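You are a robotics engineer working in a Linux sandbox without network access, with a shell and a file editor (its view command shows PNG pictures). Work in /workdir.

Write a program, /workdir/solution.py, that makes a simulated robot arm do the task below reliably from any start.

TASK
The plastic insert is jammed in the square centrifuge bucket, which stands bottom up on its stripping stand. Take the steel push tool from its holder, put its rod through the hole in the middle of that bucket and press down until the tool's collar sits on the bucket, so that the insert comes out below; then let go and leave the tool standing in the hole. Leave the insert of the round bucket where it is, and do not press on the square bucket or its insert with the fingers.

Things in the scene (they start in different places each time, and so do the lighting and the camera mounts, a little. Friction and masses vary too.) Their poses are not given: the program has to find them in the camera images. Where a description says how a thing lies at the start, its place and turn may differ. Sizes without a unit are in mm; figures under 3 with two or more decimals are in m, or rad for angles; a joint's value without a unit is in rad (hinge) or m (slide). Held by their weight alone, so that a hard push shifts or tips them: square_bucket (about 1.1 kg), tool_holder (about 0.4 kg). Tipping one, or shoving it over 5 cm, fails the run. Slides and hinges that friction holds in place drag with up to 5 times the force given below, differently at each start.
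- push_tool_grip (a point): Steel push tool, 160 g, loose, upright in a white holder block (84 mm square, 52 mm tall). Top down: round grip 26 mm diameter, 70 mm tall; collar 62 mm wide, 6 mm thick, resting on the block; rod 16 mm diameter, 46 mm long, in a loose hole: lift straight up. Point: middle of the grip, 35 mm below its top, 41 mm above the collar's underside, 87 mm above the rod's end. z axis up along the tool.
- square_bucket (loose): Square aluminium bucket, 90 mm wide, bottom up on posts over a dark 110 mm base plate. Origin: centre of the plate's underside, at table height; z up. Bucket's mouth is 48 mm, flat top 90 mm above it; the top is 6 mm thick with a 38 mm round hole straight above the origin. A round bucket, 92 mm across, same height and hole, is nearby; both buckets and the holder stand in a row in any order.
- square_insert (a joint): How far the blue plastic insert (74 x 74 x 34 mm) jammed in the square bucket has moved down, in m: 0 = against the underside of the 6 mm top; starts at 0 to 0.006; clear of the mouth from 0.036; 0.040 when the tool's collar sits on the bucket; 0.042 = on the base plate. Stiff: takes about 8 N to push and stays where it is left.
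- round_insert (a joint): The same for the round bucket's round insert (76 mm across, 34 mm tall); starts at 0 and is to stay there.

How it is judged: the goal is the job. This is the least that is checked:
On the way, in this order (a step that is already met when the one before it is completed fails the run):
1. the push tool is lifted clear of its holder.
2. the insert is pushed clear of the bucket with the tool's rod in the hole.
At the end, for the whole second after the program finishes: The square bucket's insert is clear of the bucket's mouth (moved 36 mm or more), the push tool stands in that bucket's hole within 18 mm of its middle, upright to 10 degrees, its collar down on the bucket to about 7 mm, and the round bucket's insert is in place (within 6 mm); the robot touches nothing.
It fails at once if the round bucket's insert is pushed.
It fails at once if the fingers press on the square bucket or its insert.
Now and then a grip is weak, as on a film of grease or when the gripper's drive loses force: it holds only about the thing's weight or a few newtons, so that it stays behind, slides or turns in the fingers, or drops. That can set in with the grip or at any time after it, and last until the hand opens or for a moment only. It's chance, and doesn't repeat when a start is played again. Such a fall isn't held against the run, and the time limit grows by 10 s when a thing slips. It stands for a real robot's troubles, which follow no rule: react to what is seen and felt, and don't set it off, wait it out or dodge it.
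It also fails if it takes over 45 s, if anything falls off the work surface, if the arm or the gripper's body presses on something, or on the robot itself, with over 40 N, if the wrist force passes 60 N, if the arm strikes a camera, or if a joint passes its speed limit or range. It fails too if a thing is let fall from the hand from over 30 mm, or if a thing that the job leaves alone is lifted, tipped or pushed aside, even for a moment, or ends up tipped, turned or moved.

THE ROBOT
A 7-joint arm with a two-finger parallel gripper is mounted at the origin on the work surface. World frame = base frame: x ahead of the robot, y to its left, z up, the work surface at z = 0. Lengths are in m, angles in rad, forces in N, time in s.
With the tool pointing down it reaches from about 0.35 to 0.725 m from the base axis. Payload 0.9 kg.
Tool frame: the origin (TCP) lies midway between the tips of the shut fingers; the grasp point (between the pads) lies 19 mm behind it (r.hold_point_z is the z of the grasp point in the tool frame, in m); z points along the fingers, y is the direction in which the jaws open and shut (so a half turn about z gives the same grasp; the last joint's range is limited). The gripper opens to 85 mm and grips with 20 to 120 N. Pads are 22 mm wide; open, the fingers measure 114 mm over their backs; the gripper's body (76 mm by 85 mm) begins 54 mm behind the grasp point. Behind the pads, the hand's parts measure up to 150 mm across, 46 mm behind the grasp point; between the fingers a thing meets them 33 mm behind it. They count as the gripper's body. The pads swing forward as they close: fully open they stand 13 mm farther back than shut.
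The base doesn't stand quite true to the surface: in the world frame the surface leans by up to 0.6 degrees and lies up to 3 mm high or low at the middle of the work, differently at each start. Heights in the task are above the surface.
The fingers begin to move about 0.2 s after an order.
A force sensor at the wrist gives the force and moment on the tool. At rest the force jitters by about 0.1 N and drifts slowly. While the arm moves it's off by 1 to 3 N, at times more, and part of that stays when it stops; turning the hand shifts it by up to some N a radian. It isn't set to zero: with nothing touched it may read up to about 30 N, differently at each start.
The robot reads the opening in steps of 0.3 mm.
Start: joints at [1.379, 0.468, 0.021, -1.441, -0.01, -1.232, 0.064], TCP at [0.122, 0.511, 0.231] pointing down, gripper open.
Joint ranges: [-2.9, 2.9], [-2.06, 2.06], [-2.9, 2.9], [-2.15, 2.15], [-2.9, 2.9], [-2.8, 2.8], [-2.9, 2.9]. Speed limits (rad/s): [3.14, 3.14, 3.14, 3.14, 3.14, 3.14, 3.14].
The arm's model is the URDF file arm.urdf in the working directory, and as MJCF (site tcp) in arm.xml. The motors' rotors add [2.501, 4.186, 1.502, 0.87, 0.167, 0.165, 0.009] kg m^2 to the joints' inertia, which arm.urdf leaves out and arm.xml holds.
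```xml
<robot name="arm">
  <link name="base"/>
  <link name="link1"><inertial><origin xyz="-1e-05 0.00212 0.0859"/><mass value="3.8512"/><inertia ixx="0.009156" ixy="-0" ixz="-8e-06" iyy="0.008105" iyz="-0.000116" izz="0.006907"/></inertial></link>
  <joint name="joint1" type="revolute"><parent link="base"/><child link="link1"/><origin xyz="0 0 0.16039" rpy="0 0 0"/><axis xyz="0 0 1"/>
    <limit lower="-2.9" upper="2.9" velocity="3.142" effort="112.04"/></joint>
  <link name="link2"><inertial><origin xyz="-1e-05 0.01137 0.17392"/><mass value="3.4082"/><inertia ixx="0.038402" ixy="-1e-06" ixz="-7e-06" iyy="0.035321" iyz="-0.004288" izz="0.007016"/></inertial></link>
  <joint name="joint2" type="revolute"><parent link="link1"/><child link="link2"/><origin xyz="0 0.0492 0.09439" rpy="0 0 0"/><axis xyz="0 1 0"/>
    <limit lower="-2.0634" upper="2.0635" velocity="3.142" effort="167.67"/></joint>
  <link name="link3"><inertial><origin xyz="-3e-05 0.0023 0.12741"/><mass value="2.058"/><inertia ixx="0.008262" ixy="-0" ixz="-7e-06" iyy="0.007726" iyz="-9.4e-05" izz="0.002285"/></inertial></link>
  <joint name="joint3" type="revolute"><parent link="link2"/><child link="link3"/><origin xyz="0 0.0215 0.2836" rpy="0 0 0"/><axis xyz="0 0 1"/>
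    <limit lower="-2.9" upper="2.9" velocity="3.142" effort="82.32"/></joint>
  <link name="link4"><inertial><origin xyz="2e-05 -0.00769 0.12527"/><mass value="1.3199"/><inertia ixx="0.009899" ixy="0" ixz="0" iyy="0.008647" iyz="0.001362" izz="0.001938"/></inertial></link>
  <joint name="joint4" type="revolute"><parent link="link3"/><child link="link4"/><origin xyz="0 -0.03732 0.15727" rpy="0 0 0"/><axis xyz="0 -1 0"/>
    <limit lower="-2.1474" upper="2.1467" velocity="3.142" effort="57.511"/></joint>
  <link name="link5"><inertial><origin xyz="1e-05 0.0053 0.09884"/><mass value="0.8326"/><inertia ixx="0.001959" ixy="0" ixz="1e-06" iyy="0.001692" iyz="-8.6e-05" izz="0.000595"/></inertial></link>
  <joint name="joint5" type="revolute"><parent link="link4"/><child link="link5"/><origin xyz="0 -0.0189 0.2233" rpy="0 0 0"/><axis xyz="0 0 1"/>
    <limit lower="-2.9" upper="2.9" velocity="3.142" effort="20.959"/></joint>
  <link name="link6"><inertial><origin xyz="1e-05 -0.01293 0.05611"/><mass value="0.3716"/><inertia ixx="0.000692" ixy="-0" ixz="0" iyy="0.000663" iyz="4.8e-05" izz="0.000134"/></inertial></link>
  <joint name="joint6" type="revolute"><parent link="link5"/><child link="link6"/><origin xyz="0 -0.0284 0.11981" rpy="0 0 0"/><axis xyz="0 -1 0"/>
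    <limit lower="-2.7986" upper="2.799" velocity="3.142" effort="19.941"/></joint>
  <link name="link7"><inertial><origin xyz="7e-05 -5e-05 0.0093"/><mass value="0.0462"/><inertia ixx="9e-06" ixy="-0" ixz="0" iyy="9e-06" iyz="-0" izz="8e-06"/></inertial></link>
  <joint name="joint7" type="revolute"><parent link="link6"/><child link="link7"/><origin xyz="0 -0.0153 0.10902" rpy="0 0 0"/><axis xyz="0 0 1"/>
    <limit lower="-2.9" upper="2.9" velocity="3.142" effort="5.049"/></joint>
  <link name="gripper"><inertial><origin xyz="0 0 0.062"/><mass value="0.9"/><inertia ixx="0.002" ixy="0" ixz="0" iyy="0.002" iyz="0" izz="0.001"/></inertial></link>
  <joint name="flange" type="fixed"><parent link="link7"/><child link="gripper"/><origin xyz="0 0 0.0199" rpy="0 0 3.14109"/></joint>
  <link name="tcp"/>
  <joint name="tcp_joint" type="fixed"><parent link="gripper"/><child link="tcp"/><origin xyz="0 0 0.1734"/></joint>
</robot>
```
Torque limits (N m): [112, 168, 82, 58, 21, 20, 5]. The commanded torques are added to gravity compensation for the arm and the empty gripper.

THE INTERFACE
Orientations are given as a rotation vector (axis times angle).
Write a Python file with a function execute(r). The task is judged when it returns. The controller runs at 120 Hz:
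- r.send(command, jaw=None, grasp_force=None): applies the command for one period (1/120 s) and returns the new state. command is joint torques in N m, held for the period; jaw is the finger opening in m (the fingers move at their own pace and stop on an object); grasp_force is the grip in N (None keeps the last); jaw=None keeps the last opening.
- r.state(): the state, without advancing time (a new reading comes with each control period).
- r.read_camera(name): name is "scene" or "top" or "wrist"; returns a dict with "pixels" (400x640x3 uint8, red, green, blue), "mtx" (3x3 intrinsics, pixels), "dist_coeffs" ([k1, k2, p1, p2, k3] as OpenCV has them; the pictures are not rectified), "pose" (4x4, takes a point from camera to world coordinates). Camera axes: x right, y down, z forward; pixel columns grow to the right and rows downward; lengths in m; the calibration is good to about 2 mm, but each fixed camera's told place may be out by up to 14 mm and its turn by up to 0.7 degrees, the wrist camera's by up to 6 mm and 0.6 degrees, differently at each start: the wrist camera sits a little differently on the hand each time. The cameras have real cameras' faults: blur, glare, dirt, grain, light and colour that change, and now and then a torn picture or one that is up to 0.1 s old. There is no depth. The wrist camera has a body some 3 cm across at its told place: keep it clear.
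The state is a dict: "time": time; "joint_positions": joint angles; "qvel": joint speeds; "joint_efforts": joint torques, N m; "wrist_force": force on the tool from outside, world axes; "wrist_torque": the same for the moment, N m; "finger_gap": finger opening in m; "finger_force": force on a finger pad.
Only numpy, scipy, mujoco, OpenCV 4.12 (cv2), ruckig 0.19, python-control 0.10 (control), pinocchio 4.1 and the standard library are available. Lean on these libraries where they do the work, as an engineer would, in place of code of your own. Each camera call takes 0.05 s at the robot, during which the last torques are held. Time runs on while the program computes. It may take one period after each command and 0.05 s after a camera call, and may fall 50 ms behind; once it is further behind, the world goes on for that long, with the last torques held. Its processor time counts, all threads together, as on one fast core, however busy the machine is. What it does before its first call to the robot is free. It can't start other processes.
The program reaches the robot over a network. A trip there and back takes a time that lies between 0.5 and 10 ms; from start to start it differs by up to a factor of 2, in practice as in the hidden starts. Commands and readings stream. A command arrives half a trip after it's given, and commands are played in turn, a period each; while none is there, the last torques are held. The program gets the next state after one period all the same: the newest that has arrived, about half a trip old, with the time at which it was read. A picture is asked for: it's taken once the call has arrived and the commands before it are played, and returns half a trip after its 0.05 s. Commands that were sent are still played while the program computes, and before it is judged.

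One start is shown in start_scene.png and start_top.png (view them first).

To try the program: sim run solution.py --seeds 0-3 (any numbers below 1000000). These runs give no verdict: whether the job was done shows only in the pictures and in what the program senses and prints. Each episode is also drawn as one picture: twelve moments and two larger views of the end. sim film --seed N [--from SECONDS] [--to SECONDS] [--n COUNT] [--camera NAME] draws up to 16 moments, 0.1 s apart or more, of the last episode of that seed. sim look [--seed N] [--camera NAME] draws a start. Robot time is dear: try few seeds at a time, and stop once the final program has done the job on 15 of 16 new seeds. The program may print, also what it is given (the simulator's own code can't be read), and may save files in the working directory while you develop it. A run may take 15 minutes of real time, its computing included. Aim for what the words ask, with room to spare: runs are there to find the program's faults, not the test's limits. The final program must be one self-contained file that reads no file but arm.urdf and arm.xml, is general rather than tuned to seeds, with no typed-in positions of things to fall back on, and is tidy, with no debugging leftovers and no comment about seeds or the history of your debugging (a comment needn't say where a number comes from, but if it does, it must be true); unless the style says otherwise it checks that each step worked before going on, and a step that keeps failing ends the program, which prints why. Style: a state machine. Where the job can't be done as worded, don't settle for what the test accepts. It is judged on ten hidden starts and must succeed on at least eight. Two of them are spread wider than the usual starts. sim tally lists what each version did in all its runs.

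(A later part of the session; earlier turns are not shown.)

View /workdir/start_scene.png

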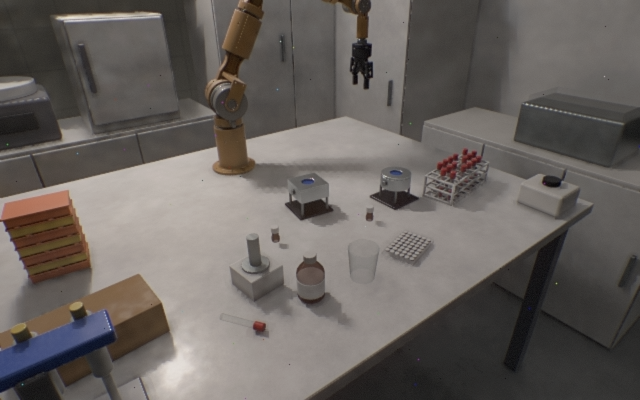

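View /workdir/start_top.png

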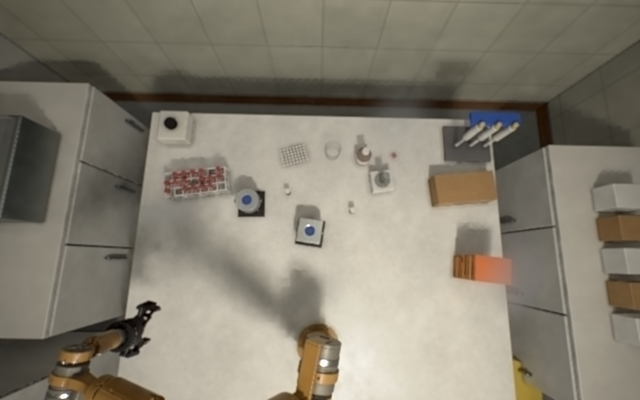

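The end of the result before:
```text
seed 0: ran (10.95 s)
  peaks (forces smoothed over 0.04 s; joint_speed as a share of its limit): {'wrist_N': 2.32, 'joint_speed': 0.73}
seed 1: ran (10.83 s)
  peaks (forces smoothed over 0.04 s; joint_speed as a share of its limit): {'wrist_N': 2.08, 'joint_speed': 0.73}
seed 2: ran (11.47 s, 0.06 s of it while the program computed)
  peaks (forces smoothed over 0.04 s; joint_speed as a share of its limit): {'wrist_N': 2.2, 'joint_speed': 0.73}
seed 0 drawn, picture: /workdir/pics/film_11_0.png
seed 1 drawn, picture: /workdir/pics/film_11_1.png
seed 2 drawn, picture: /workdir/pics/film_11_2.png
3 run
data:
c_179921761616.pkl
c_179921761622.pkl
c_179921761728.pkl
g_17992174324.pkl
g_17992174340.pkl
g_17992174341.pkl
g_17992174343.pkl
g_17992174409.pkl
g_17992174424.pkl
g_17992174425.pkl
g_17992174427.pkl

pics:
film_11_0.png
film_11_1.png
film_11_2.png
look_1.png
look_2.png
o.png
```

```bash
cd /workdir; cat > dev/v.py <<'E'
import pickle,glob,cv2,numpy as np
import matplotlib; matplotlib.use('Agg')
E
python -c "import matplotlib" ; cat > dev/v.py <<'E'
import pickle,glob,cv2,numpy as np
np.set_printoptions(precision=2,suppress=True,linewidth=200)
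rows=[]
for f in sorted(glob.glob('data/c_*')):
    d=pickle.load(open(f,'rb'))
    im=[v[2]['pixels'][...,::-1] for v in d['views']]
    rows+= [np.hstack(im[0::2]),np.hstack(im[1::2])]
    L=d['log']; e=L[:,1:8]-L[:,15:22]
    print('max',np.abs(e).max(0)*1e3)
cv2.imwrite('pics/o.png',np.vstack(rows))
for l,ee in list(zip(L,e))[0:520:10]: print('%.3f'%l[0],l[8:15],ee*1e3,l[29:36],l[36:39])
E
python dev/v.py
```

View /workdir/pics/o.png

```text
max [ 5.69  6.07  2.94  8.22  6.12 13.4  68.44]
max [ 5.67  5.35  2.98 10.3   6.12 15.45 68.91]
max [ 5.11  4.41  2.88  7.11  5.97 14.68 69.6 ]
0.000 [0. 0. 0. 0. 0. 0. 0.] [0. 0. 0. 0. 0. 0. 0.] [-0.05 -0.04 -0.03  0.02 -0.   -0.   -0.  ] [ -0.32  -3.05 -11.95]
0.250 [0. 0. 0. 0. 0. 0. 0.] [ 0. -0.  0. -0.  0.  0.  0.] [ 0.01 -0.03  0.01  0.   -0.   -0.    0.  ] [ -0.37  -3.21 -11.94]
0.333 [-0.06  0.06 -0.02  0.06  0.01 -0.06 -0.14] [-1.2   1.34 -0.82  1.38  0.4  -1.4  -3.51] [-10.94  17.91  -2.81   3.42  -0.26  -0.58  -0.11] [ -1.18  -3.15 -11.58]
0.417 [-0.25  0.21 -0.02  0.25  0.01 -0.1  -0.63] [ -2.79   3.29  -2.28   5.53   1.    -7.04 -26.5 ] [-17.19  15.79  -5.19   5.8   -0.47  -0.76  -0.37] [ -2.47  -3.67 -13.3 ]
0.500 [-0.54  0.27 -0.02  0.38  0.01 -0.1  -1.13] [ -2.38   2.45  -2.82   5.02   1.65  -7.99 -41.79] [-17.62   7.43  -5.25   3.43  -0.38  -0.9   -0.42] [ -2.21  -2.91 -12.59]
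0.583 [-0.83  0.27 -0.02  0.4   0.01 -0.1  -1.28] [ -1.92   2.12  -2.03   3.77   2.31  -6.24 -45.24] [-18.89   8.92  -5.11   2.53  -0.28  -0.91  -0.42] [ -1.27  -1.77 -11.55]
0.667 [-1.12  0.27 -0.02  0.4   0.01 -0.1  -1.28] [ -1.88   1.57  -1.19   2.92   2.96  -4.2  -39.33] [-20.18   8.25  -5.24   2.4   -0.18  -0.97  -0.43] [ -1.63   0.04 -12.02]
0.750 [-1.37  0.27 -0.02  0.4   0.01 -0.1  -1.28] [ -1.62   0.99  -0.54   1.99   3.64  -2.62 -29.35] [-15.57   7.64  -4.44   2.22   0.12  -1.03  -0.43] [ -0.77  -2.05 -12.42]
0.833 [-1.49  0.27 -0.02  0.4   0.01 -0.1  -1.28] [ -1.26   0.61  -0.15   1.31   4.34  -1.51 -19.56] [-10.25   7.31  -3.67   2.16   0.46  -1.05  -0.42] [  0.2   -2.3  -11.44]
0.917 [-1.5   0.27 -0.02  0.4   0.01 -0.1  -1.28] [ -1.26   0.38  -0.05   0.87   5.01  -0.76 -11.76] [-9.46  7.34 -3.61  2.16  0.68 -1.05 -0.42] [  0.57  -3.31 -11.74]
1.000 [-1.45  0.27 -0.02  0.4   0.01 -0.1  -1.28] [-0.91  0.24 -0.07  0.6   5.7  -0.33 -6.34] [-2.64  7.2  -2.57  2.22  1.11 -1.03 -0.41] [  1.04  -1.79 -10.42]
1.083 [-1.26  0.27 -0.02  0.4   0.01 -0.1  -1.28] [-0.24  0.16 -0.08  0.42  5.41 -0.1  -2.82] [ 4.23  7.43 -1.51  2.41  1.25 -0.95 -0.41] [  1.8   -4.96 -12.39]
1.167 [-0.97  0.27 -0.02  0.4   0.01 -0.1  -1.28] [ 0.    0.14 -0.17  0.3   3.53  0.03 -0.75] [ 5.56  7.93 -1.38  2.57  1.23 -0.88 -0.41] [  0.39  -5.04 -11.69]
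1.250 [-0.68  0.27 -0.02  0.4   0.01 -0.1  -1.24] [ 0.26  0.11 -0.31  0.18  1.94  0.01  0.55] [ 6.86  8.26 -1.25  2.6   1.24 -0.83 -0.38] [  0.41  -5.15 -12.72]
1.333 [-0.38  0.26 -0.02  0.33  0.01 -0.1  -0.9 ] [ 0.76 -0.01 -0.4  -0.37  0.85 -0.03  4.03] [ 8.23  4.12 -1.22  0.57  1.29 -0.91 -0.29] [  1.13  -5.65 -12.98]
1.417 [-0.13  0.13 -0.02  0.13  0.01 -0.09 -0.33] [ 0.87 -0.58 -0.48 -0.63  0.11  0.1  11.99] [ 3.5  -6.31 -2.2   1.04  1.06 -0.76 -0.21] [  1.47  -4.59 -13.82]
1.500 [-0.01  0.01 -0.01  0.01  0.01 -0.01 -0.02] [ 0.73  0.01 -0.45 -0.27 -0.2   0.39 19.86] [-2.08  6.1  -1.54  1.96  0.92 -0.7  -0.19] [  0.15  -3.75 -12.37]
1.583 [0. 0. 0. 0. 0. 0. 0.] [ 0.91 -0.08 -0.37 -0.63 -0.3   0.3  22.04] [-3.38  6.99 -3.01  2.11  0.87 -0.76 -0.18] [ -0.51  -3.07 -11.87]
1.667 [0. 0. 0. 0. 0. 0. 0.] [ 1.14 -0.42 -0.37 -0.86 -0.3   0.3  22.04] [-3.41  6.81 -3.13  2.17  0.86 -0.76 -0.14] [ -0.47  -3.12 -12.03]
1.750 [0. 0. 0. 0. 0. 0. 0.] [ 1.14 -0.43 -0.37 -0.86 -0.3   0.3  22.04] [-2.94  6.79 -3.13  2.05  0.86 -0.76 -0.1 ] [ -0.3   -2.98 -12.01]
1.892 [0.   0.   0.   0.   0.   0.   0.06] [ 1.14 -0.43 -0.37 -0.86 -0.3   0.3  23.08] [-2.38  6.53 -3.14  1.98  0.88 -0.75 -0.01] [ -0.63  -3.16 -12.11]
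1.975 [0.   0.   0.   0.   0.   0.   0.44] [ 1.14 -0.43 -0.37 -0.86 -0.31  0.3  41.59] [-1.91  6.13 -3.17  1.87  0.88 -0.75  0.33] [ -0.56  -3.06 -12.1 ]
2.058 [0.   0.   0.   0.   0.   0.   1.09] [ 1.14 -0.43 -0.37 -0.86 -0.3   0.3  62.8 ] [-1.4   5.8  -3.19  1.8   0.89 -0.75  0.46] [  0.01  -3.58 -12.47]
2.142 [0.   0.   0.   0.   0.   0.   1.74] [ 1.14 -0.43 -0.37 -0.86 -0.3   0.3  69.44] [-0.89  5.68 -3.22  1.65  0.9  -0.74  0.57] [ -0.42  -3.22 -11.85]
2.225 [0.   0.   0.   0.   0.   0.   2.13] [ 1.14 -0.43 -0.37 -0.86 -0.3   0.3  67.13] [-0.4   5.38 -3.23  1.56  0.91 -0.75  0.6 ] [ -0.46  -2.31 -12.38]
2.308 [0.  0.  0.  0.  0.  0.  2.2] [ 1.14 -0.43 -0.37 -0.86 -0.3   0.3  57.12] [ 0.11  5.05 -3.24  1.48  0.9  -0.74  0.59] [  0.23  -3.07 -11.91]
2.392 [0.  0.  0.  0.  0.  0.  2.2] [ 1.14 -0.43 -0.37 -0.86 -0.3   0.3  42.74] [ 0.67  4.81 -3.24  1.35  0.91 -0.74  0.59] [ -1.25  -2.87 -12.  ]
2.475 [0.  0.  0.  0.  0.  0.  2.2] [ 1.14 -0.43 -0.37 -0.86 -0.3   0.3  28.63] [ 1.17  4.42 -3.27  1.27  0.91 -0.73  0.58] [ -1.18  -3.55 -11.99]
2.558 [0.  0.  0.  0.  0.  0.  2.2] [ 1.14 -0.43 -0.37 -0.86 -0.3   0.3  17.4 ] [ 1.68  4.23 -3.29  1.16  0.92 -0.73  0.57] [ -0.56  -3.44 -11.27]
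2.642 [0.  0.  0.  0.  0.  0.  2.2] [ 1.14 -0.43 -0.37 -0.86 -0.3   0.3   9.5 ] [ 2.23  3.93 -3.31  1.06  0.92 -0.72  0.57] [ -0.86  -3.58 -12.29]
2.725 [0.  0.  0.  0.  0.  0.  2.2] [ 1.14 -0.43 -0.37 -0.86 -0.3   0.3   4.49] [ 2.78  3.62 -3.27  0.97  0.94 -0.73  0.56] [ -0.08  -2.41 -12.81]
2.808 [0.  0.  0.  0.  0.  0.  2.2] [ 1.14 -0.43 -0.37 -0.86 -0.3   0.3   1.62] [ 3.27  3.4  -3.32  0.85  0.93 -0.72  0.56] [ -1.62  -3.46 -12.85]
2.892 [0.  0.  0.  0.  0.  0.  2.2] [ 1.14 -0.43 -0.37 -0.86 -0.3   0.3   0.17] [ 3.77  3.13 -3.32  0.75  0.94 -0.72  0.56] [ -1.94  -2.68 -12.4 ]
2.975 [0.   0.   0.   0.   0.   0.   2.16] [ 1.13 -0.43 -0.37 -0.86 -0.3   0.3  -0.79] [ 4.39  2.84 -3.29  0.66  0.95 -0.72  0.53] [ -0.77  -3.51 -11.57]
3.058 [0.  0.  0.  0.  0.  0.  1.8] [ 0.89 -0.43 -0.15 -0.86 -0.3   0.3  -4.22] [ 3.87  2.45 -2.94  0.57  0.93 -0.71  0.44] [ -1.49  -3.63 -11.57]
3.142 [0.   0.   0.   0.   0.   0.   1.17] [  0.43  -0.43   0.24  -0.86  -0.3    0.3  -12.66] [ 3.78  2.27 -2.92  0.47  0.92 -0.71  0.32] [ -1.13  -3.71 -11.69]
3.225 [0.   0.   0.   0.   0.   0.   0.51] [  0.21  -0.43   0.29  -0.86  -0.3    0.3  -24.09] [ 3.86  2.   -2.97  0.34  0.91 -0.71  0.22] [ -0.99  -3.61 -11.96]
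3.308 [0.   0.   0.   0.   0.   0.   0.09] [  0.09  -0.43   0.29  -0.86  -0.31   0.3  -32.86] [ 3.83  1.7  -2.89  0.25  0.91 -0.7   0.18] [ -0.8   -3.5  -11.84]
3.392 [0. 0. 0. 0. 0. 0. 0.] [  0.03  -0.43   0.28  -0.86  -0.3    0.3  -34.79] [ 3.82  1.43 -2.85  0.15  0.9  -0.7   0.17] [ -0.87  -3.2  -11.84]
3.475 [0. 0. 0. 0. 0. 0. 0.] [ -0.01  -0.43   0.29  -0.86  -0.3    0.3  -34.79] [ 3.93  1.09 -2.79  0.04  0.89 -0.7   0.11] [ -0.98  -3.1  -11.67]
3.558 [0. 0. 0. 0. 0. 0. 0.] [ -0.03  -0.43   0.29  -0.86  -0.3    0.3  -34.79] [ 3.88  0.84 -2.7  -0.05  0.89 -0.69  0.05] [ -0.99  -3.32 -12.03]
3.708 [-0.   -0.    0.   -0.    0.    0.    0.01] [ -0.04  -0.45   0.29  -0.88  -0.3    0.32 -34.75] [ 2.23 -1.69 -2.92 -0.44  0.82 -0.63 -0.  ] [ -1.03  -2.82 -11.72]
3.792 [-0.1  -0.1   0.   -0.1   0.    0.1   0.01] [ -2.9   -2.88   0.64  -3.74  -0.38   3.59 -33.61] [-15.05 -22.91  -4.75  -4.23   0.25   0.45  -0.05] [ -0.88  -1.3  -12.5 ]
3.875 [-0.3  -0.32  0.   -0.34  0.    0.27  0.01] [ -5.02  -4.35   1.21  -6.99  -0.37  13.49 -32.43] [-12.47 -22.06  -4.25  -6.43   0.36   1.12  -0.1 ] [ -1.15  -0.72 -11.67]
3.958 [-0.4  -0.45  0.   -0.63  0.    0.33  0.01] [ -3.56  -3.04   1.37  -6.45  -0.29  14.19 -31.25] [ -4.85 -10.89  -2.59  -7.3    0.68   0.72  -0.15] [  0.57  -2.36 -11.21]
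4.042 [-0.4  -0.46  0.   -0.91  0.    0.33  0.01] [ -2.79  -2.29   1.39  -5.06  -0.28  11.48 -30.07] [-4.87 -8.84 -2.24 -6.95  0.7   0.73 -0.2 ] [  1.71  -3.42 -11.6 ]
4.125 [-0.4  -0.46  0.   -1.09  0.    0.33  0.01] [ -2.28  -2.02   1.39  -3.49  -0.29   8.06 -28.4 ] [-4.76 -9.84 -1.91 -5.06  0.69  0.77 -0.22] [ -1.29  -3.52 -11.4 ]
4.208 [-0.4  -0.46  0.   -1.13  0.    0.33  0.01] [ -1.65  -1.46   1.4   -2.53  -0.29   5.17 -20.69] [ -4.54 -10.19  -1.56  -3.18   0.67   0.85  -0.21] [ -1.    -2.55 -11.76]
4.292 [-0.4  -0.46  0.   -1.03  0.    0.33  0.01] [ -1.15  -0.92   1.4   -1.68  -0.29   3.07 -13.56] [ -4.62 -10.48  -1.25  -1.02   0.63   0.96  -0.2 ] [ -0.7   -2.61 -12.86]
4.375 [-0.4  -0.46  0.   -0.79  0.    0.33  0.01] [-0.81 -0.53  1.41 -0.75 -0.3   1.62 -8.03] [ -4.63 -10.85  -0.89   1.06   0.59   1.07  -0.2 ] [ -3.29  -3.36 -12.94]
4.458 [-0.37 -0.41  0.   -0.5   0.    0.32  0.01] [-0.34  0.15  1.45 -0.24 -0.28  0.59 -4.21] [-0.29 -0.3   0.21  0.68  0.75  0.97 -0.2 ] [ -2.6   -3.07 -11.84]
4.542 [-0.21 -0.21  0.   -0.21  0.    0.21  0.01] [ 0.2   0.7   1.5   0.54 -0.24 -0.48 -1.73] [ 5.03  8.22  1.35 -0.13  0.93  0.58 -0.2 ] [ -2.33  -4.57 -11.42]
```

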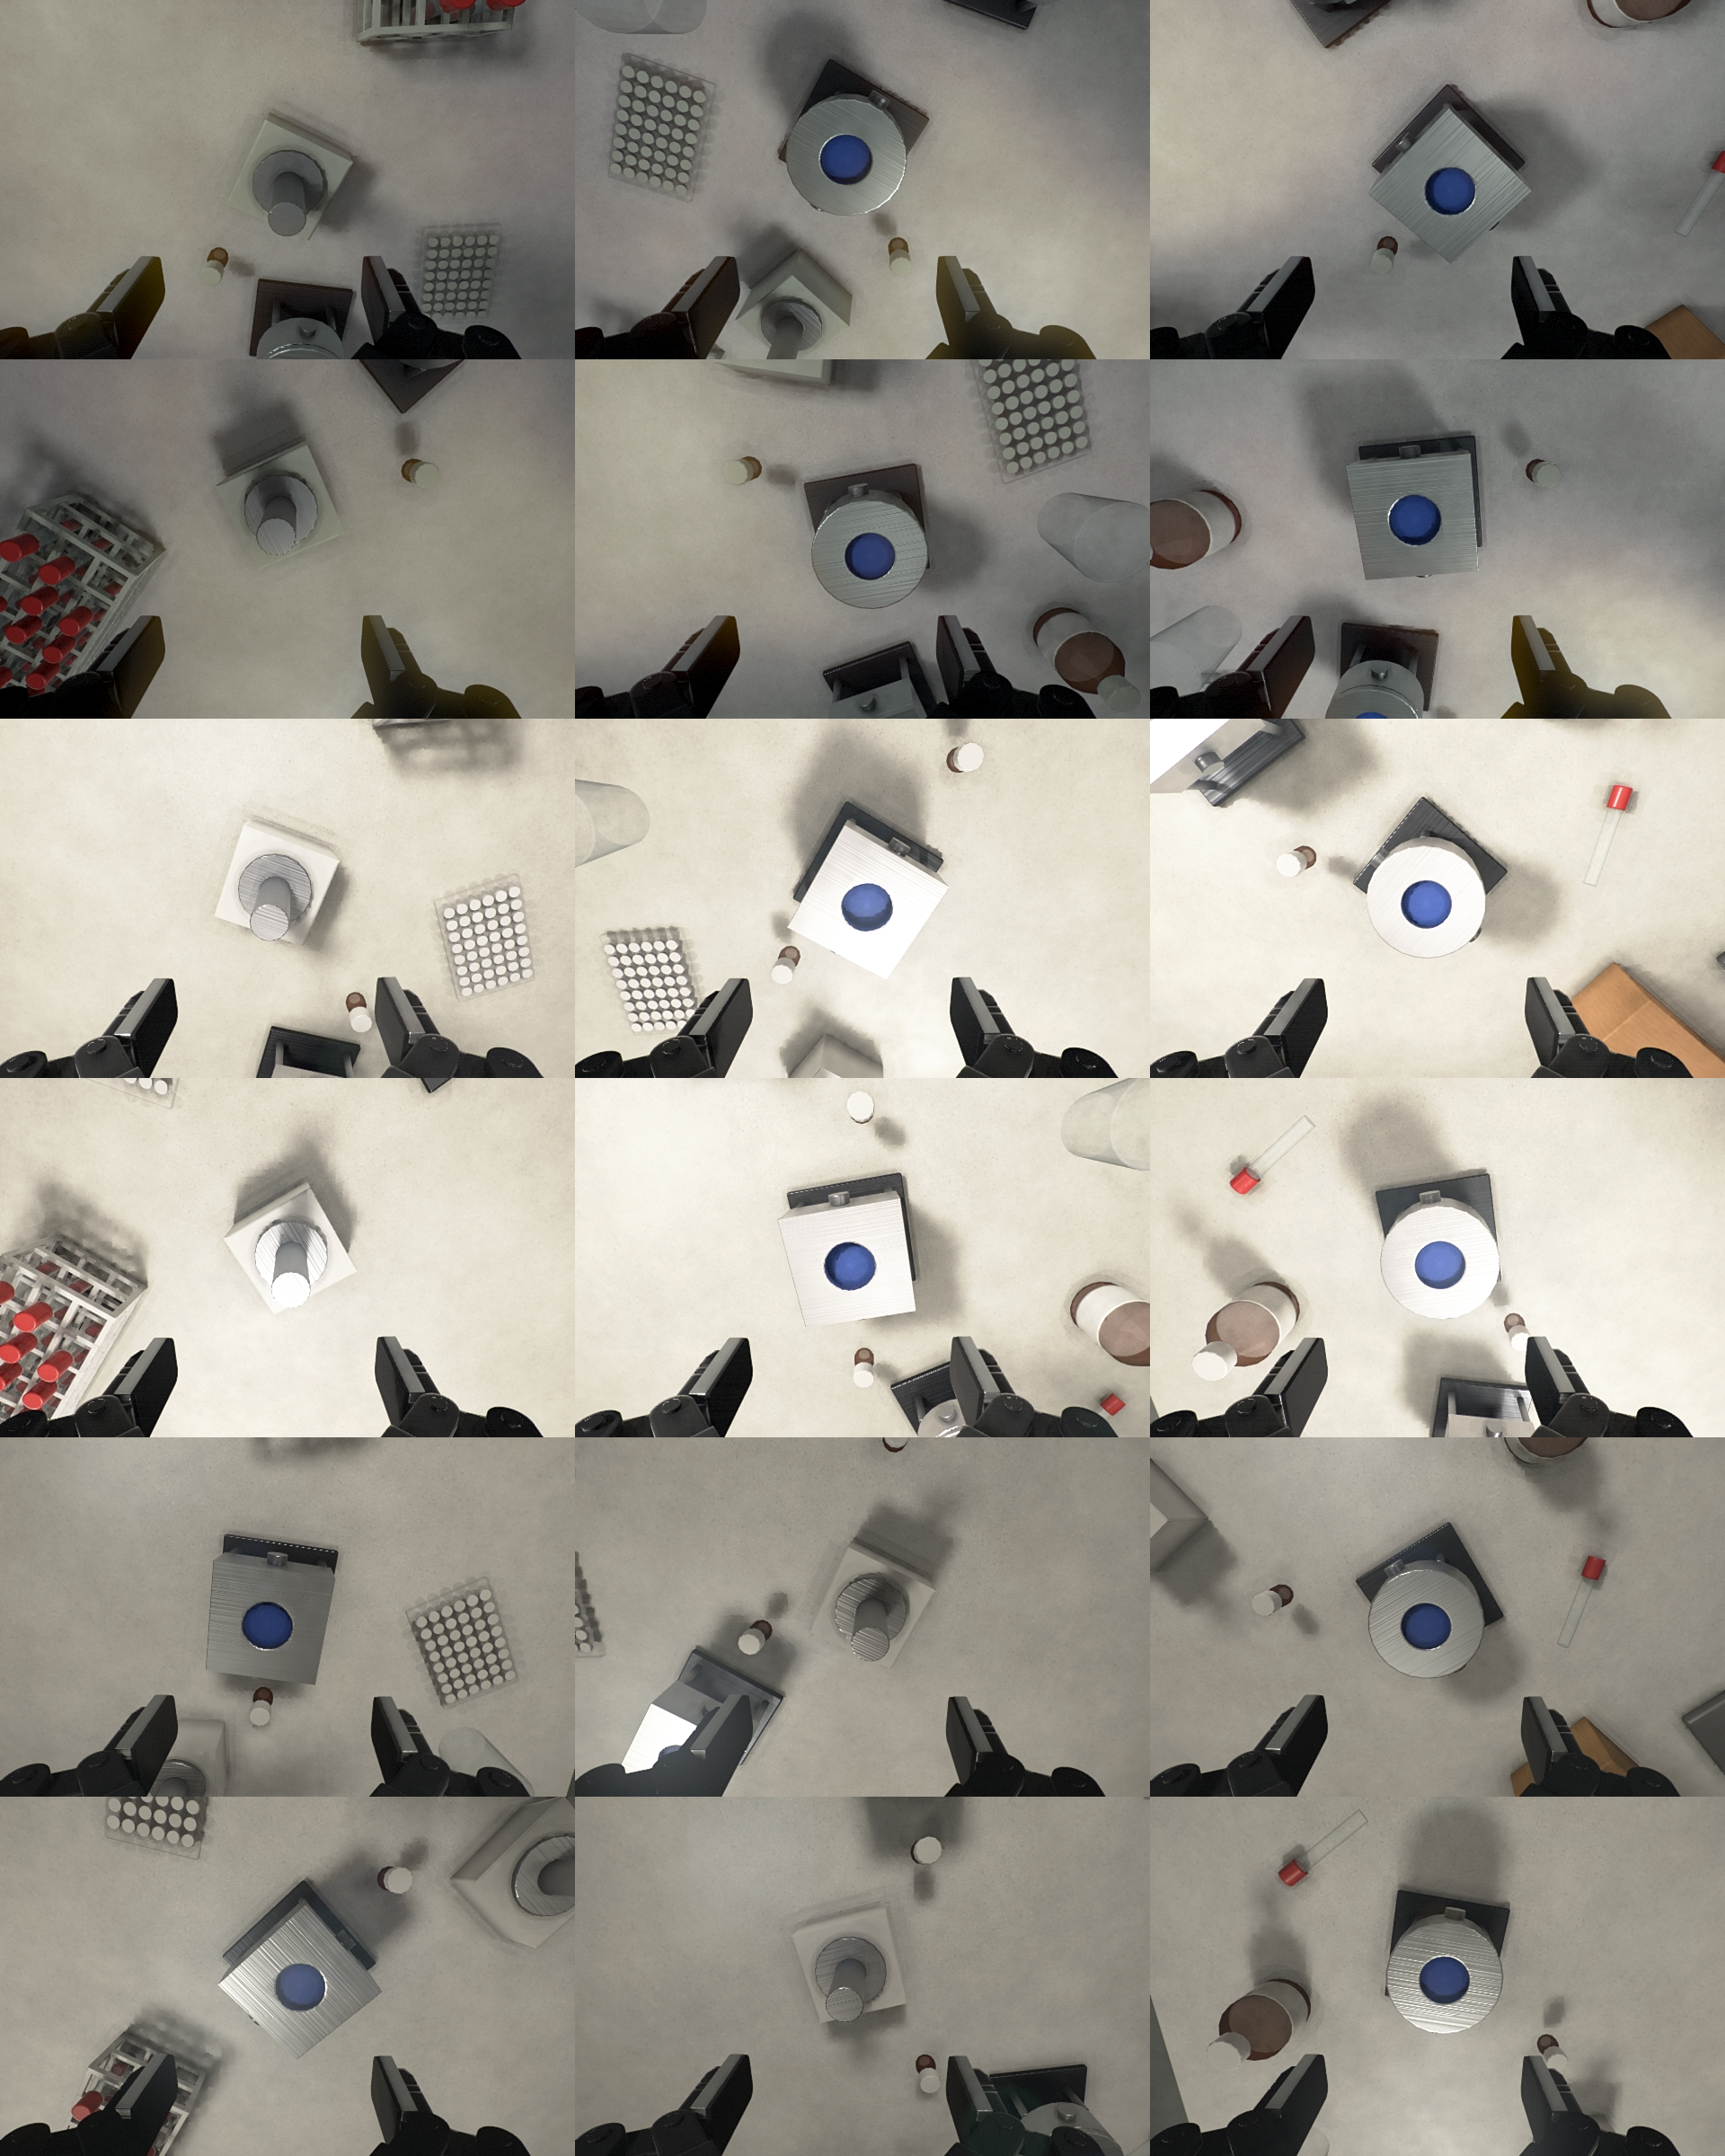

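```bash
cd /workdir; cat > dev/fr.py <<'E'
import pickle,glob,numpy as np,mujoco
from scipy.signal import savgol_filter as sg
np.set_printoptions(precision=2,suppress=True,linewidth=200)
m=mujoco.MjModel.from_xml_path('arm.xml'); m.opt.gravity[:]=0; d=mujoco.MjData(m)
for f in sorted(glob.glob('data/c_*')):
    L=pickle.load(open(f,'rb'))['log']; q=L[:,15:22]; v=L[:,22:29]; a=sg(v,9,2,deriv=1,delta=1/120,axis=0)
    T=[]
    for x,y,z in zip(q,v,a):
        d.qpos[:]=x;d.qvel[:]=y;d.qacc[:]=z;mujoco.mj_inverse(m,d);T.append(d.qfrc_inverse.copy())
    T=np.array(T); tau=sg(np.roll(L[:,29:36],2,0),9,2,axis=0)
    for j in range(7):
        k=np.abs(v[:,j])>.03
        if k.sum()<20: continue
        A=np.c_[np.sign(v[k,j]),v[k,j],np.ones(k.sum()),T[k,j]]; x=np.linalg.lstsq(A,tau[k,j],rcond=None)[0]
        print(j+1,x,np.std(A@x-tau[k,j]).round(2),k.sum())
    print('noise',np.std(v[2:10],0)*1e3, np.unique(np.diff(L[:,0]).round(4)))
    for vw in pickle.load(open(f,'rb'))['views']:
        p,R=vw[4]; T=vw[2]['pose']; print(R.T@(T[:3,3]-p)*1e3,(R.T@T[:3,:3]).ravel()*100)
E
python dev/fr.py
```

```text
1 [ 1.86  3.39 -1.86  1.  ] 0.18 292
2 [7.15 5.67 0.03 1.05] 0.31 291
4 [2.25 1.4  0.01 1.06] 0.06 288
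6 [0.74 0.46 0.01 1.05] 0.01 154
7 [0.19 0.18 0.   0.98] 0.0 741
noise [0.2  0.3  0.23 0.37 0.32 0.29 0.3 ] [0.01 0.01 0.07 0.07 0.07 0.12]
[  82.71    9.13 -140.8 ] [  0.02 -94.72 -32.07 100.    -0.02   0.1   -0.1  -32.07  94.72]
[  82.72    9.13 -140.8 ] [  0.02 -94.72 -32.07 100.    -0.02   0.1   -0.1  -32.07  94.72]
[  82.72    9.12 -140.8 ] [  0.02 -94.72 -32.07 100.    -0.01   0.1   -0.1  -32.07  94.72]
[  82.72    9.13 -140.8 ] [  0.02 -94.72 -32.07 100.    -0.02   0.1   -0.1  -32.07  94.72]
[  82.72    9.13 -140.8 ] [  0.02 -94.72 -32.07 100.    -0.02   0.1   -0.1  -32.07  94.72]
[  82.72    9.13 -140.8 ] [  0.02 -94.72 -32.07 100.    -0.02   0.1   -0.1  -32.07  94.72]
1 [ 1.86  3.39 -1.86  1.  ] 0.18 306
2 [3.5  6.83 3.5  1.04] 0.37 212
4 [ 2.22  1.49 -0.    1.01] 0.07 248
6 [ 0.39  0.28 -0.39  1.07] 0.02 79
7 [0.19 0.18 0.   0.98] 0.0 738
noise [0.23 0.15 0.25 0.41 0.26 0.25 0.42] [0.01 0.01 0.07 0.07 0.07 0.12]
[  82.71    9.14 -140.79] [  0.02 -94.72 -32.07 100.    -0.02   0.1   -0.1  -32.07  94.72]
[  82.71    9.14 -140.79] [  0.02 -94.72 -32.07 100.    -0.02   0.1   -0.1  -32.07  94.72]
[  82.71    9.14 -140.79] [  0.02 -94.72 -32.07 100.    -0.02   0.1   -0.1  -32.07  94.72]
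[  82.72    9.14 -140.79] [  0.02 -94.72 -32.07 100.    -0.02   0.1   -0.1  -32.07  94.72]
[  82.71    9.13 -140.79] [  0.03 -94.72 -32.07 100.    -0.01   0.11  -0.1  -32.07  94.72]
[  82.69    9.13 -140.79] [  0.02 -94.72 -32.07 100.    -0.01   0.11  -0.1  -32.07  94.72]
1 [ 1.9   3.24 -1.9   1.  ] 0.27 359
2 [6.88 6.72 0.01 1.01] 0.41 359
4 [2.18 1.48 0.01 0.99] 0.07 360
6 [0.75 0.42 0.   1.01] 0.02 345
7 [ 0.19  0.18 -0.    0.98] 0.0 720
noise [0.34 0.22 0.31 0.34 0.29 0.35 0.35] [0.01 0.01 0.07 0.07 0.07 0.17]
[  82.7     9.12 -140.81] [  0.02 -94.72 -32.07 100.    -0.02   0.1   -0.1  -32.07  94.72]
[  82.7     9.12 -140.81] [  0.02 -94.72 -32.07 100.    -0.02   0.1   -0.1  -32.07  94.72]
[  82.7     9.12 -140.81] [  0.02 -94.72 -32.07 100.    -0.02   0.1   -0.1  -32.07  94.72]
[  82.7     9.12 -140.81] [  0.02 -94.72 -32.07 100.    -0.02   0.1   -0.1  -32.07  94.72]
[  82.7     9.12 -140.82] [  0.02 -94.72 -32.07 100.    -0.02   0.1   -0.1  -32.07  94.72]
[  82.7     9.12 -140.81] [  0.02 -94.72 -32.07 100.    -0.02   0.1   -0.1  -32.07  94.72]
```

```bash
cd /workdir; cat > solution.py <<'E'
"""Push the jammed insert out of the square centrifuge bucket with the steel push tool."""
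from dataclasses import dataclass, replace

import cv2
import mujoco
import numpy as np
from ruckig import InputParameter, Ruckig, Trajectory
from scipy.optimize import least_squares
from scipy.spatial.transform import Rotation

cv2.setNumThreads(1)

DT = 1 / 120
UP = np.array([0.0, 0.0, 1.0])

# Sizes of the things (m).
BUCKET_TOP, HOLE_RADIUS, SQUARE_HALF, ROUND_RADIUS = 0.090, 0.019, 0.045, 0.046
HOLDER_TOP, HOLDER_HALF = 0.052, 0.042
# The tool's origin is the middle of its collar's underside; its axis points to the grip.
COLLAR_RADIUS, COLLAR_THICK, GRIP_RADIUS, GRIP_TOP, ROD_LENGTH = 0.031, 0.006, 0.013, 0.076, 0.046
TOOL_WEIGHT = 0.160 * 9.81

GRASP_HEIGHT = 0.054    # grasp point above the tool's origin
LOOK_HEIGHT = 0.20      # TCP height for wrist pictures
CARRY_HEIGHT = 0.115    # rod end above the table on the way to the bucket
JAW_OPEN, GRIP_FORCE = 0.085, 120.0


class StepFailed(Exception):
    """The job cannot go on; the text says why."""


def unit(v):
    return v / np.linalg.norm(v)


def turn(rotvec):
    return Rotation.from_rotvec(rotvec).as_matrix()


def azimuth(p):
    return np.arctan2(p[1], p[0])


def pointing_down(yaw):
    return turn(yaw * UP) @ np.diag([1.0, -1.0, -1.0])


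# ---------------------------------------------------------------- arm

def profile(start, goal, speed, accel, jerk):
    """Jerk-limited rest-to-rest trajectory."""
    n = len(start)
    request, trajectory = InputParameter(n), Trajectory(n)
    request.current_position, request.target_position = list(start), list(goal)
    request.max_velocity, request.max_acceleration, request.max_jerk = speed, accel, jerk
    Ruckig(n).calculate(request, trajectory)
    return trajectory


class Arm:
    """Computed-torque tracking with friction feed-forward, and the moves built on it."""

    COULOMB = np.array([3.4, 6.3, 2.5, 2.0, 0.7, 0.68, 0.18])
    VISCOUS = np.array([3.3, 6.0, 2.0, 1.4, 0.4, 0.43, 0.18])
    GAIN_INERTIA = np.diag([0, 0, 0, 0, 0.03, 0.03, 0.004])
    KP = np.array([400, 400, 400, 400, 450, 450, 800])
    KD, KI = 32.0, 4.0 * KP
    TORQUE_LIMIT = 0.9 * np.array([112, 168, 82, 58, 21, 20, 5])
    IK_JOINTS = [0, 1, 3, 4, 5, 6]

    def __init__(self, robot):
        self.model = mujoco.MjModel.from_xml_path("arm.xml")
        self.model.opt.gravity[:] = 0
        self.data = mujoco.MjData(self.model)
        self.robot = robot
        self.state = robot.state()
        self.target = np.array(self.state["joint_positions"])
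        self.integral = np.zeros(7)
        self.jaw = JAW_OPEN
        self.push = np.zeros(3)
        self.force = np.array(self.state["wrist_force"])
        self.force_zero = self.force.copy()

    @property
    def gap(self):
        return self.state["finger_gap"]

    @property
    def load(self):
        """Outside force on the hand since the last tare."""
        return self.force - self.force_zero

    def pose(self):
        return self.fk(self.state["joint_positions"])

    def fk(self, q):
        self.data.qpos[:] = q
        mujoco.mj_kinematics(self.model, self.data)
        return self.data.site_xpos[0].copy(), self.data.site_xmat[0].reshape(3, 3).copy()

    def jacobian(self):
        jac = np.zeros((6, 7))
        mujoco.mj_comPos(self.model, self.data)
        mujoco.mj_jacSite(self.model, self.data, jac[:3], jac[3:], 0)
        return jac

    def ik(self, p, rot, seed):
        """Joint angles for a TCP pose, or None if it is out of reach."""
        q = np.array(seed, float)
        for _ in range(60):
            p_now, rot_now = self.fk(q)
            error = np.r_[p - p_now, Rotation.from_matrix(rot @ rot_now.T).as_rotvec()]
            if np.abs(error).max() < 1e-7:
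                return q if np.all(np.abs(q) < self.model.jnt_range[:, 1] - 0.03) else None
            jac = self.jacobian()[:, self.IK_JOINTS]
            dq = np.linalg.solve(jac.T @ jac + 1e-6 * np.eye(6), jac.T @ error)
            q[self.IK_JOINTS] += dq * min(1.0, 0.3 / np.abs(dq).max())
        return None

    def step(self, q, v=np.zeros(7), a=np.zeros(7)):
        self.target = q
        self.data.qpos[:], self.data.qvel[:] = q, v
        mujoco.mj_forward(self.model, self.data)
        inertia = np.zeros((7, 7))
        mujoco.mj_fullM(self.model, self.data, inertia)
        gain = inertia + self.GAIN_INERTIA
        error = q - self.state["joint_positions"]
        self.integral += gain @ (self.KI * error) * DT
        torque = (inertia @ a + self.data.qfrc_bias + self.integral
                  + gain @ (self.KP * error + self.KD * (v - self.state["qvel"]))
                  + self.COULOMB * np.tanh(v / 0.01) + self.VISCOUS * v
                  + self.jacobian()[:3].T @ self.push)
        torque = np.clip(torque, -self.TORQUE_LIMIT, self.TORQUE_LIMIT)
        self.state = self.robot.send(torque, jaw=self.jaw, grasp_force=GRIP_FORCE)
        self.force += 0.4 * (self.state["wrist_force"] - self.force)

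    def hold(self, seconds):
        for _ in range(round(seconds / DT)):
            self.step(self.target)

    def tare(self):
        self.hold(0.08)
        self.force_zero = self.force.copy()

    def move_joints(self, goal):
        path = profile(self.target, goal, [1.6] * 6 + [2.3], [4.0] * 6 + [9.0], [25.0] * 6 + [60.0])
        for t in np.arange(DT, path.duration + DT, DT):
            self.step(*map(np.array, path.at_time(min(t, path.duration))))

    def swing_to(self, p, yaw):
        """Free move to a pose with the fingers pointing down."""
        goal = self.ik(p, pointing_down(yaw), [azimuth(p), 0.5, 0, -1.4, 0, -1.2, azimuth(p) - yaw])
        if goal is None:
            raise StepFailed(f"the point {np.round(p, 3)} is out of reach")
        self.move_joints(goal)

    def move_line(self, p, rot=None, speed=0.25, accel=1.0, stop=None):
        """Straight TCP move. Returns False if stop() ended it early."""
        p0, rot0 = self.fk(self.target)
        spin = np.zeros(3) if rot is None else Rotation.from_matrix(rot @ rot0.T).as_rotvec()
        twist = np.r_[p - p0, spin]
        length = max(np.linalg.norm(p - p0), 0.2 * np.linalg.norm(spin), 1e-4)
        path = profile([0.0], [1.0], [speed / length], [accel / length], [10 * accel / length])
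        v_last = np.zeros(7)
        for t in np.arange(DT, path.duration + DT, DT):
            (s,), (rate,), _ = path.at_time(min(t, path.duration))
            q = self.ik(p0 + s * twist[:3], turn(s * spin) @ rot0, self.target)
            if q is None:
                raise StepFailed(f"the way to {np.round(p, 3)} is out of reach")
            v = np.zeros(7)
            v[self.IK_JOINTS] = np.linalg.solve(self.jacobian()[:, self.IK_JOINTS], rate * twist)
            self.step(q, v, (v - v_last) / DT)
            v_last = v
            if stop is not None and stop():
                self.target = np.array(self.state["joint_positions"])
                return False
        return True

    def move_by(self, shift, **options):
        return self.move_line(self.fk(self.target)[0] + shift, **options)

    def set_jaw(self, opening):
        """Orders an opening and waits until the fingers have stopped."""
        self.jaw = opening
        self.hold(0.3)
        for _ in range(25):
            before = self.gap
            self.hold(0.08)
            if abs(self.gap - before) < 0.0004:
                return


# ---------------------------------------------------------------- vision

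@dataclass
class View:
    """A picture with its camera model."""
    pixels: np.ndarray
    mtx: np.ndarray
    dist: np.ndarray
    rot: np.ndarray
    pos: np.ndarray

    @classmethod
    def take(cls, robot, name):
        shot = robot.read_camera(name)
        pose = np.asarray(shot["pose"])
        return cls(shot["pixels"], shot["mtx"], shot["dist_coeffs"], pose[:3, :3], pose[:3, 3])

    def remounted(self, mount):
        """The view with a correction (shift and rotation vector, in camera axes) to its told pose."""
        return replace(self, pos=self.pos + self.rot @ mount[:3], rot=self.rot @ turn(mount[3:]))

    def project(self, points):
        local = (points - self.pos) @ self.rot
        x, y = local[..., 0] / local[..., 2], local[..., 1] / local[..., 2]
        k1, k2, p1, p2, k3 = self.dist
        r2 = np.minimum(x * x + y * y, 1.5)
        radial = 1 + r2 * (k1 + r2 * (k2 + r2 * k3))
        u = x * radial + 2 * p1 * x * y + p2 * (r2 + 2 * x * x)
        v = y * radial + 2 * p2 * x * y + p1 * (r2 + 2 * y * y)
        return np.stack([self.mtx[0, 0] * u + self.mtx[0, 2], self.mtx[1, 1] * v + self.mtx[1, 2]], -1)

    def log_colour(self, points):
        """Logarithm of the colour seen at a 2-D array of world points."""
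        uv = self.project(points).astype(np.float32)
        return np.log(cv2.remap(self.pixels, uv, None, cv2.INTER_LINEAR,
                                borderMode=cv2.BORDER_REPLICATE).astype(np.float32) + 8)


def circle(radius, count=96):
    """Outline points and outward normals."""
    angle = np.arange(count) * 2 * np.pi / count
    normals = np.c_[np.cos(angle), np.sin(angle)]
    return radius * normals, normals


def square(half, yaw):
    """Outline points and outward normals."""
    normals = np.repeat(circle(1, 4)[1] @ turn(yaw * UP)[:2, :2], 24, axis=0)
    along = np.tile(np.linspace(-0.9, 0.9, 24), 4)[:, None]
    return half * (normals + along * normals[:, ::-1] * [-1, 1]), normals


class Plan:
    """A view resampled onto a level plane, where outlines have their true shape and size."""

    def __init__(self, view, centre, half_size, height, cell):
        self.cell = cell
        xs, ys = (c + np.arange(-h, h, cell) for c, h in zip(centre, np.broadcast_to(half_size, 2)))
        self.points = np.stack(np.broadcast_arrays(xs[None, :], ys[:, None], height), -1)
        self.colour = view.log_colour(self.points)
        grey = cv2.GaussianBlur(self.colour.mean(-1), (0, 0), 0.8)
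        gx, gy = cv2.Sobel(grey, -1, 1, 0) / 8, cv2.Sobel(grey, -1, 0, 1) / 8
        size = np.hypot(gx, gy) + 0.01
        self.gx, self.gy = gx / size, gy / size

    def correlate(self, image, points, weights):
        cells = np.round(points / self.cell).astype(int)
        n = np.abs(cells).max()
        kernel = np.zeros((2 * n + 1, 2 * n + 1), np.float32)
        np.add.at(kernel, (cells[:, 1] + n, cells[:, 0] + n), weights / len(points))
        return cv2.filter2D(image, -1, kernel, borderType=cv2.BORDER_CONSTANT)

    def dark_inside(self, points, normals):
        """Score (to 1) for an outline that is darker inside than outside, at every place."""
        return self.correlate(self.gx, points, normals[:, 0]) + self.correlate(self.gy, points, normals[:, 1])

    def outline(self, points, normals):
        """Score (to 1) for an outline of either contrast, at every place."""
        nx, ny = normals.T
        return (self.correlate(self.gx ** 2 - self.gy ** 2, points, nx ** 2 - ny ** 2)
                + self.correlate(2 * self.gx * self.gy, points, 2 * nx * ny))

    def blue_hole(self):
        """Score for a blue spot of the hole's size on a ground that is not blue."""
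        colour = self.colour - np.median(self.colour[::4, ::4], (0, 1))
        blue = np.maximum(colour[..., 2] - colour[..., :2].max(-1), 0)
        rings = [(0.3, 1 / 3), (0.6, 1 / 3), (0.85, 1 / 3), (1.3, -0.5), (1.8, -0.5)]
        points = np.vstack([circle(k * HOLE_RADIUS)[0] for k, _ in rings])
        return self.correlate(blue, points, np.repeat([w * len(rings) for _, w in rings], 96))

    def peaks(self, score, count=1, apart=0.06):
        """The best places, as (point, score)."""
        found = []
        for _ in range(count):
            best = np.unravel_index(score.argmax(), score.shape)
            found.append((self.points[best], float(score[best])))
            score = np.where(np.linalg.norm(self.points - self.points[best], axis=-1) < apart, -1, score)
        return found


def widen(score, cells=3):
    return cv2.dilate(score, np.ones((cells, cells), np.uint8))


def survey(view):
    """Rough places of the buckets' holes and candidate places of the tool, from the top camera."""
    area = (0.50, 0.0), (0.32, 0.60)
    plan = Plan(view, *area, BUCKET_TOP, 0.003)
    radius = np.linalg.norm(plan.points[..., :2], axis=-1)
    free = (radius > 0.32) & (radius < 0.76)
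    holes = [p for p, score in plan.peaks(np.where(free, plan.blue_hole(), -1), 3) if score > 0.05]
    for hole in holes[:2]:
        free &= np.linalg.norm(plan.points - hole, axis=-1) > 0.09
    plan = Plan(view, *area, HOLDER_TOP, 0.003)
    block = np.max([plan.outline(*square(HOLDER_HALF, yaw)) for yaw in np.arange(9) * np.pi / 18], 0)
    colour = plan.colour - np.median(plan.colour[::4, ::4], (0, 1))
    tint = cv2.blur(np.ptp(colour, axis=-1), (21, 21))
    score = plan.dark_inside(*circle(COLLAR_RADIUS)) + widen(block) - 3 * tint
    return holes, [p for p, _ in plan.peaks(np.where(free, score, -1), 4)]


def squareness(view, hole):
    """How much better a square than a round bucket top explains the edges around a hole."""
    plan = Plan(view, hole[:2], 0.075, hole[2], 0.001)
    middle = np.array(plan.gx.shape[::-1]) // 2

    def support(points, normals):
        spans = points[:, None] + np.arange(-2, 3)[:, None] * plan.cell * normals[:, None]
        col, row = np.moveaxis(np.round(spans / plan.cell).astype(int) + middle, -1, 0)
        across = plan.gx[row, col] * normals[:, :1] + plan.gy[row, col] * normals[:, 1:]
        along = plan.gx[row, col] * normals[:, 1:] - plan.gy[row, col] * normals[:, :1]
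        return np.max(across ** 2 - 4 * along ** 2, axis=1).clip(0).mean()

    best_square = max(support(*square(SQUARE_HALF, yaw)) for yaw in np.radians(np.arange(0, 90, 2)))
    return best_square - support(*circle(ROUND_RADIUS))


def refine_circle(view, centre, radius, sign=0):
    """Centre of a level circle from its edge, and the share of the edge that agrees with it.

    sign is +1 for a circle known to be darker inside, 0 for either contrast.
    """
    normals = np.c_[circle(1, 72)[1], np.zeros(72)]
    for reach in (0.003, 0.0015):
        offsets = np.arange(-reach, reach + 1e-6, 0.00025)
        rays = centre + normals[:, None] * (radius + offsets)[:, None]
        slope = np.gradient(cv2.GaussianBlur(view.log_colour(rays).mean(-1), (7, 3), 0), axis=1)
        edge = offsets[(slope * sign if sign else np.abs(slope)).argmax(1)]
        design = np.c_[normals[:, :2], np.ones(72)]
        fit = least_squares(lambda x: design @ x - edge, np.zeros(3), lambda x: design,
                            loss="cauchy", f_scale=0.0004, gtol=1e-12)
        centre, radius = centre + np.r_[fit.x[:2], 0], radius + fit.x[2]
    return centre, np.mean(np.abs(fit.fun) < 0.0006)


def find_hole(view, near):
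    """Centre of a bucket's hole in a wrist picture, or None."""
    plan = Plan(view, near[:2], 0.09, near[2], 0.001)
    blue = plan.blue_hole()
    (centre, _), = plan.peaks(plan.dark_inside(*circle(HOLE_RADIUS)) + 3 * blue)
    centre, agreement = refine_circle(view, centre, HOLE_RADIUS, sign=1)
    return centre if blue.max() > 0.1 and agreement > 0.6 else None


def find_upright_tool(view, near, half_size=0.09):
    """Centres of the collar and of the grip's top of a standing tool in a wrist picture, or None."""
    low = Plan(view, near[:2], half_size, near[2] + COLLAR_THICK / 2, 0.001)
    high = Plan(view, near[:2], half_size, near[2] + GRIP_TOP, 0.001)
    collar_score = widen(low.outline(*circle(COLLAR_RADIUS)), 2)
    top_score = high.outline(*circle(GRIP_RADIUS))
    (collar, score), = low.peaks(collar_score + 0.7 * widen(top_score, 9))
    above = np.linalg.norm(high.points[..., :2] - collar[:2], axis=-1) < 0.007
    (top, _), = high.peaks(np.where(above, top_score, -1))
    collar, collar_agreement = refine_circle(view, collar, COLLAR_RADIUS)
    top, top_agreement = refine_circle(view, top, GRIP_RADIUS)
    print('   tool', round(score,2), collar_agreement, top_agreement)
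    return (collar, top) if score > 0.45 and collar_agreement > 0.35 else None


class Scene:
    """Places of the things and the wrist camera's mounting error, fitted to all sightings."""

    NOMINAL_HEIGHT = {"hole": BUCKET_TOP, "tool": HOLDER_TOP}

    def __init__(self):
        self.mount = np.zeros(6)
        self.places = {}
        self.sightings = []

    def add(self, name, view, point, rise=0.0):
        """Notes that the point `rise` above a thing's origin was seen where `point` projects."""
        self.places.setdefault(name, point - rise * UP)
        self.sightings.append((name, view, view.remounted(self.mount).project(point), rise))

    def solve(self):
        """Refits everything; returns the largest misfit in pixels."""
        names = list(self.places)

        def residuals(x):
            places = dict(zip(names, x[6:].reshape(-1, 3)))
            misfit = [view.remounted(x[:6]).project(places[name] + rise * UP) - pixel
                      for name, view, pixel, rise in self.sightings]
            heights = [(places[name][2] - self.NOMINAL_HEIGHT[name]) / 0.003 for name in names]
            return np.concatenate([*misfit, x[:3] / 0.003, x[3:6] / 0.005, heights])

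        fit = least_squares(residuals, np.concatenate([self.mount, *self.places.values()]), method="lm")
        self.mount, self.places = fit.x[:6], dict(zip(names, fit.x[6:].reshape(-1, 3)))
        return np.abs(fit.fun[:2 * len(self.sightings)]).max()
E
cat > dev/t1.py <<'E'
import sys; sys.path.insert(0,'.')
from solution import *
import pickle,glob,time
np.set_printoptions(precision=4,suppress=True,linewidth=200)
def V(s): return View(s['pixels'],s['mtx'],s['dist_coeffs'],s['pose'][:3,:3],s['pose'][:3,3])
for f in sorted(glob.glob('data/g_*')):
    t=time.time();v=V(pickle.load(open(f,'rb'))['top']);h,c=survey(v);print(np.array(h)[:,:2].ravel(),[round(squareness(v,x),2) for x in h],np.array(c)[:,:2].ravel(),time.time()-t)
for f in sorted(glob.glob('data/c_*')):
    d=pickle.load(open(f,'rb')); S=Scene()
    for k,p,w,st,_ in d['views']:
        v=V(w); t=time.time()
        if k=='b':
            h=find_hole(v,np.r_[p,.09]); q=squareness(v,h); print(k,h,q,time.time()-t)
            if q>0: S.add('hole',v,h)
        else:
            c,tp=find_upright_tool(v,np.r_[p,.052]); print(k,c,tp,time.time()-t); S.add('tool',v,c,.003); S.add('tool',v,tp,GRIP_TOP)
    t=time.time();print(S.solve(),S.mount,S.places,time.time()-t)
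E
python dev/t1.py
```

```text
[ 0.561  0.072  0.531 -0.132] [np.float64(-0.15), np.float64(0.37)] [ 0.531  0.261  0.72   0.126  0.585  0.21   0.753 -0.099] 0.27940869331359863
[ 0.594 -0.246  0.564 -0.015] [np.float64(-0.24), np.float64(0.3)] [ 0.519  0.234  0.633 -0.33   0.675  0.348  0.594 -0.102] 0.18348026275634766
[ 0.636 -0.231  0.6    0.204] [np.float64(-0.15), np.float64(0.27)] [ 0.489  0.015  0.606 -0.324  0.474 -0.054  0.627  0.357] 0.19171404838562012
[ 0.534 -0.312  0.612 -0.099] [np.float64(0.35), np.float64(-0.21)] [ 0.51   0.156  0.555 -0.189  0.489 -0.399  0.726  0.126] 0.18021726608276367
[ 0.57   0.165  0.525 -0.3  ] [np.float64(0.35), np.float64(-0.27)] [ 0.666  0.003  0.66   0.171  0.738  0.     0.615 -0.297] 0.16667461395263672
[0.426 0.306 0.444 0.063] [np.float64(-0.11), np.float64(0.36)] [ 0.558 -0.273  0.531  0.039  0.588  0.378  0.63  -0.276] 0.16518807411193848
[ 0.546 -0.036  0.639  0.18 ] [np.float64(0.3), np.float64(-0.2)] [ 0.432 -0.165  0.645  0.351  0.441 -0.234  0.624  0.417] 0.17891526222229004
[ 0.585 -0.294  0.642 -0.087] [np.float64(-0.2), np.float64(0.29)] [ 0.471  0.219  0.486 -0.321  0.555  0.393  0.756 -0.006] 0.1849052906036377
   tool 1.03 0.7222222222222222 0.9583333333333334
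h [0.5333 0.244  0.055 ] [0.534  0.2446 0.128 ] 0.03638505935668945
   tool 0.83 0.6805555555555556 0.9861111111111112
h [0.544  0.2514 0.055 ] [0.5417 0.2532 0.128 ] 0.035985708236694336
b [0.5742 0.0608 0.09  ] -0.3508792627193991 0.03476548194885254
b [0.5649 0.0558 0.09  ] -0.3685570754834185 0.03710007667541504
b [ 0.5365 -0.1483  0.09  ] 0.412821178788705 0.030202865600585938
b [ 0.5473 -0.1472  0.09  ] 0.3763662691235103 0.03302478790283203
2.258987425622024 [ 0.0047 -0.002   0.0013 -0.0019  0.0039  0.0003] {'tool': array([0.5395, 0.2471, 0.0528]), 'hole': array([ 0.5419, -0.1497,  0.091 ])} 0.009825468063354492
   tool 0.84 0.8472222222222222 0.9166666666666666
h [0.5115 0.2283 0.055 ] [0.5119 0.2279 0.128 ] 0.02463364601135254
   tool 0.8 0.9305555555555556 0.9722222222222222
h [0.509  0.2377 0.055 ] [0.5089 0.2364 0.128 ] 0.030550479888916016
b [ 0.5567 -0.009   0.09  ] 0.4261981188319059 0.033837080001831055
b [ 0.556 -0.017  0.09 ] 0.419406193370371 0.029551267623901367
b [ 0.5875 -0.2469  0.09  ] -0.33595048546957706 0.03530478477478027
b [ 0.5907 -0.2409  0.09  ] -0.30161706482364814 0.029985904693603516
0.7673512766316435 [-0.0001 -0.0034 -0.0004  0.0031  0.0019  0.0008] {'tool': array([0.512 , 0.233 , 0.0531]), 'hole': array([ 0.5579, -0.0132,  0.0896])} 0.011877059936523438
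b [0.5885 0.1989 0.09  ] 0.3703738594023615 0.033699750900268555
b [0.586  0.2054 0.09  ] 0.3789547406471259 0.028542280197143555
   tool 0.86 0.625 0.9305555555555556
h [0.4775 0.0125 0.055 ] [0.479  0.0158 0.128 ] 0.028100252151489258
   tool 0.91 0.75 0.875
h [0.4797 0.0094 0.055 ] [0.4792 0.0099 0.128 ] 0.030805349349975586
b [ 0.6276 -0.2339  0.09  ] -0.34804347737495095 0.024788618087768555
b [ 0.6286 -0.2289  0.09  ] -0.3279561906387383 0.026052236557006836
2.0337265170530827 [ 0.0007 -0.0027  0.0014 -0.0006 -0.0043 -0.0016] {'hole': array([0.5886, 0.2027, 0.0923]), 'tool': array([0.4799, 0.0123, 0.0518])} 0.010046958923339844
```

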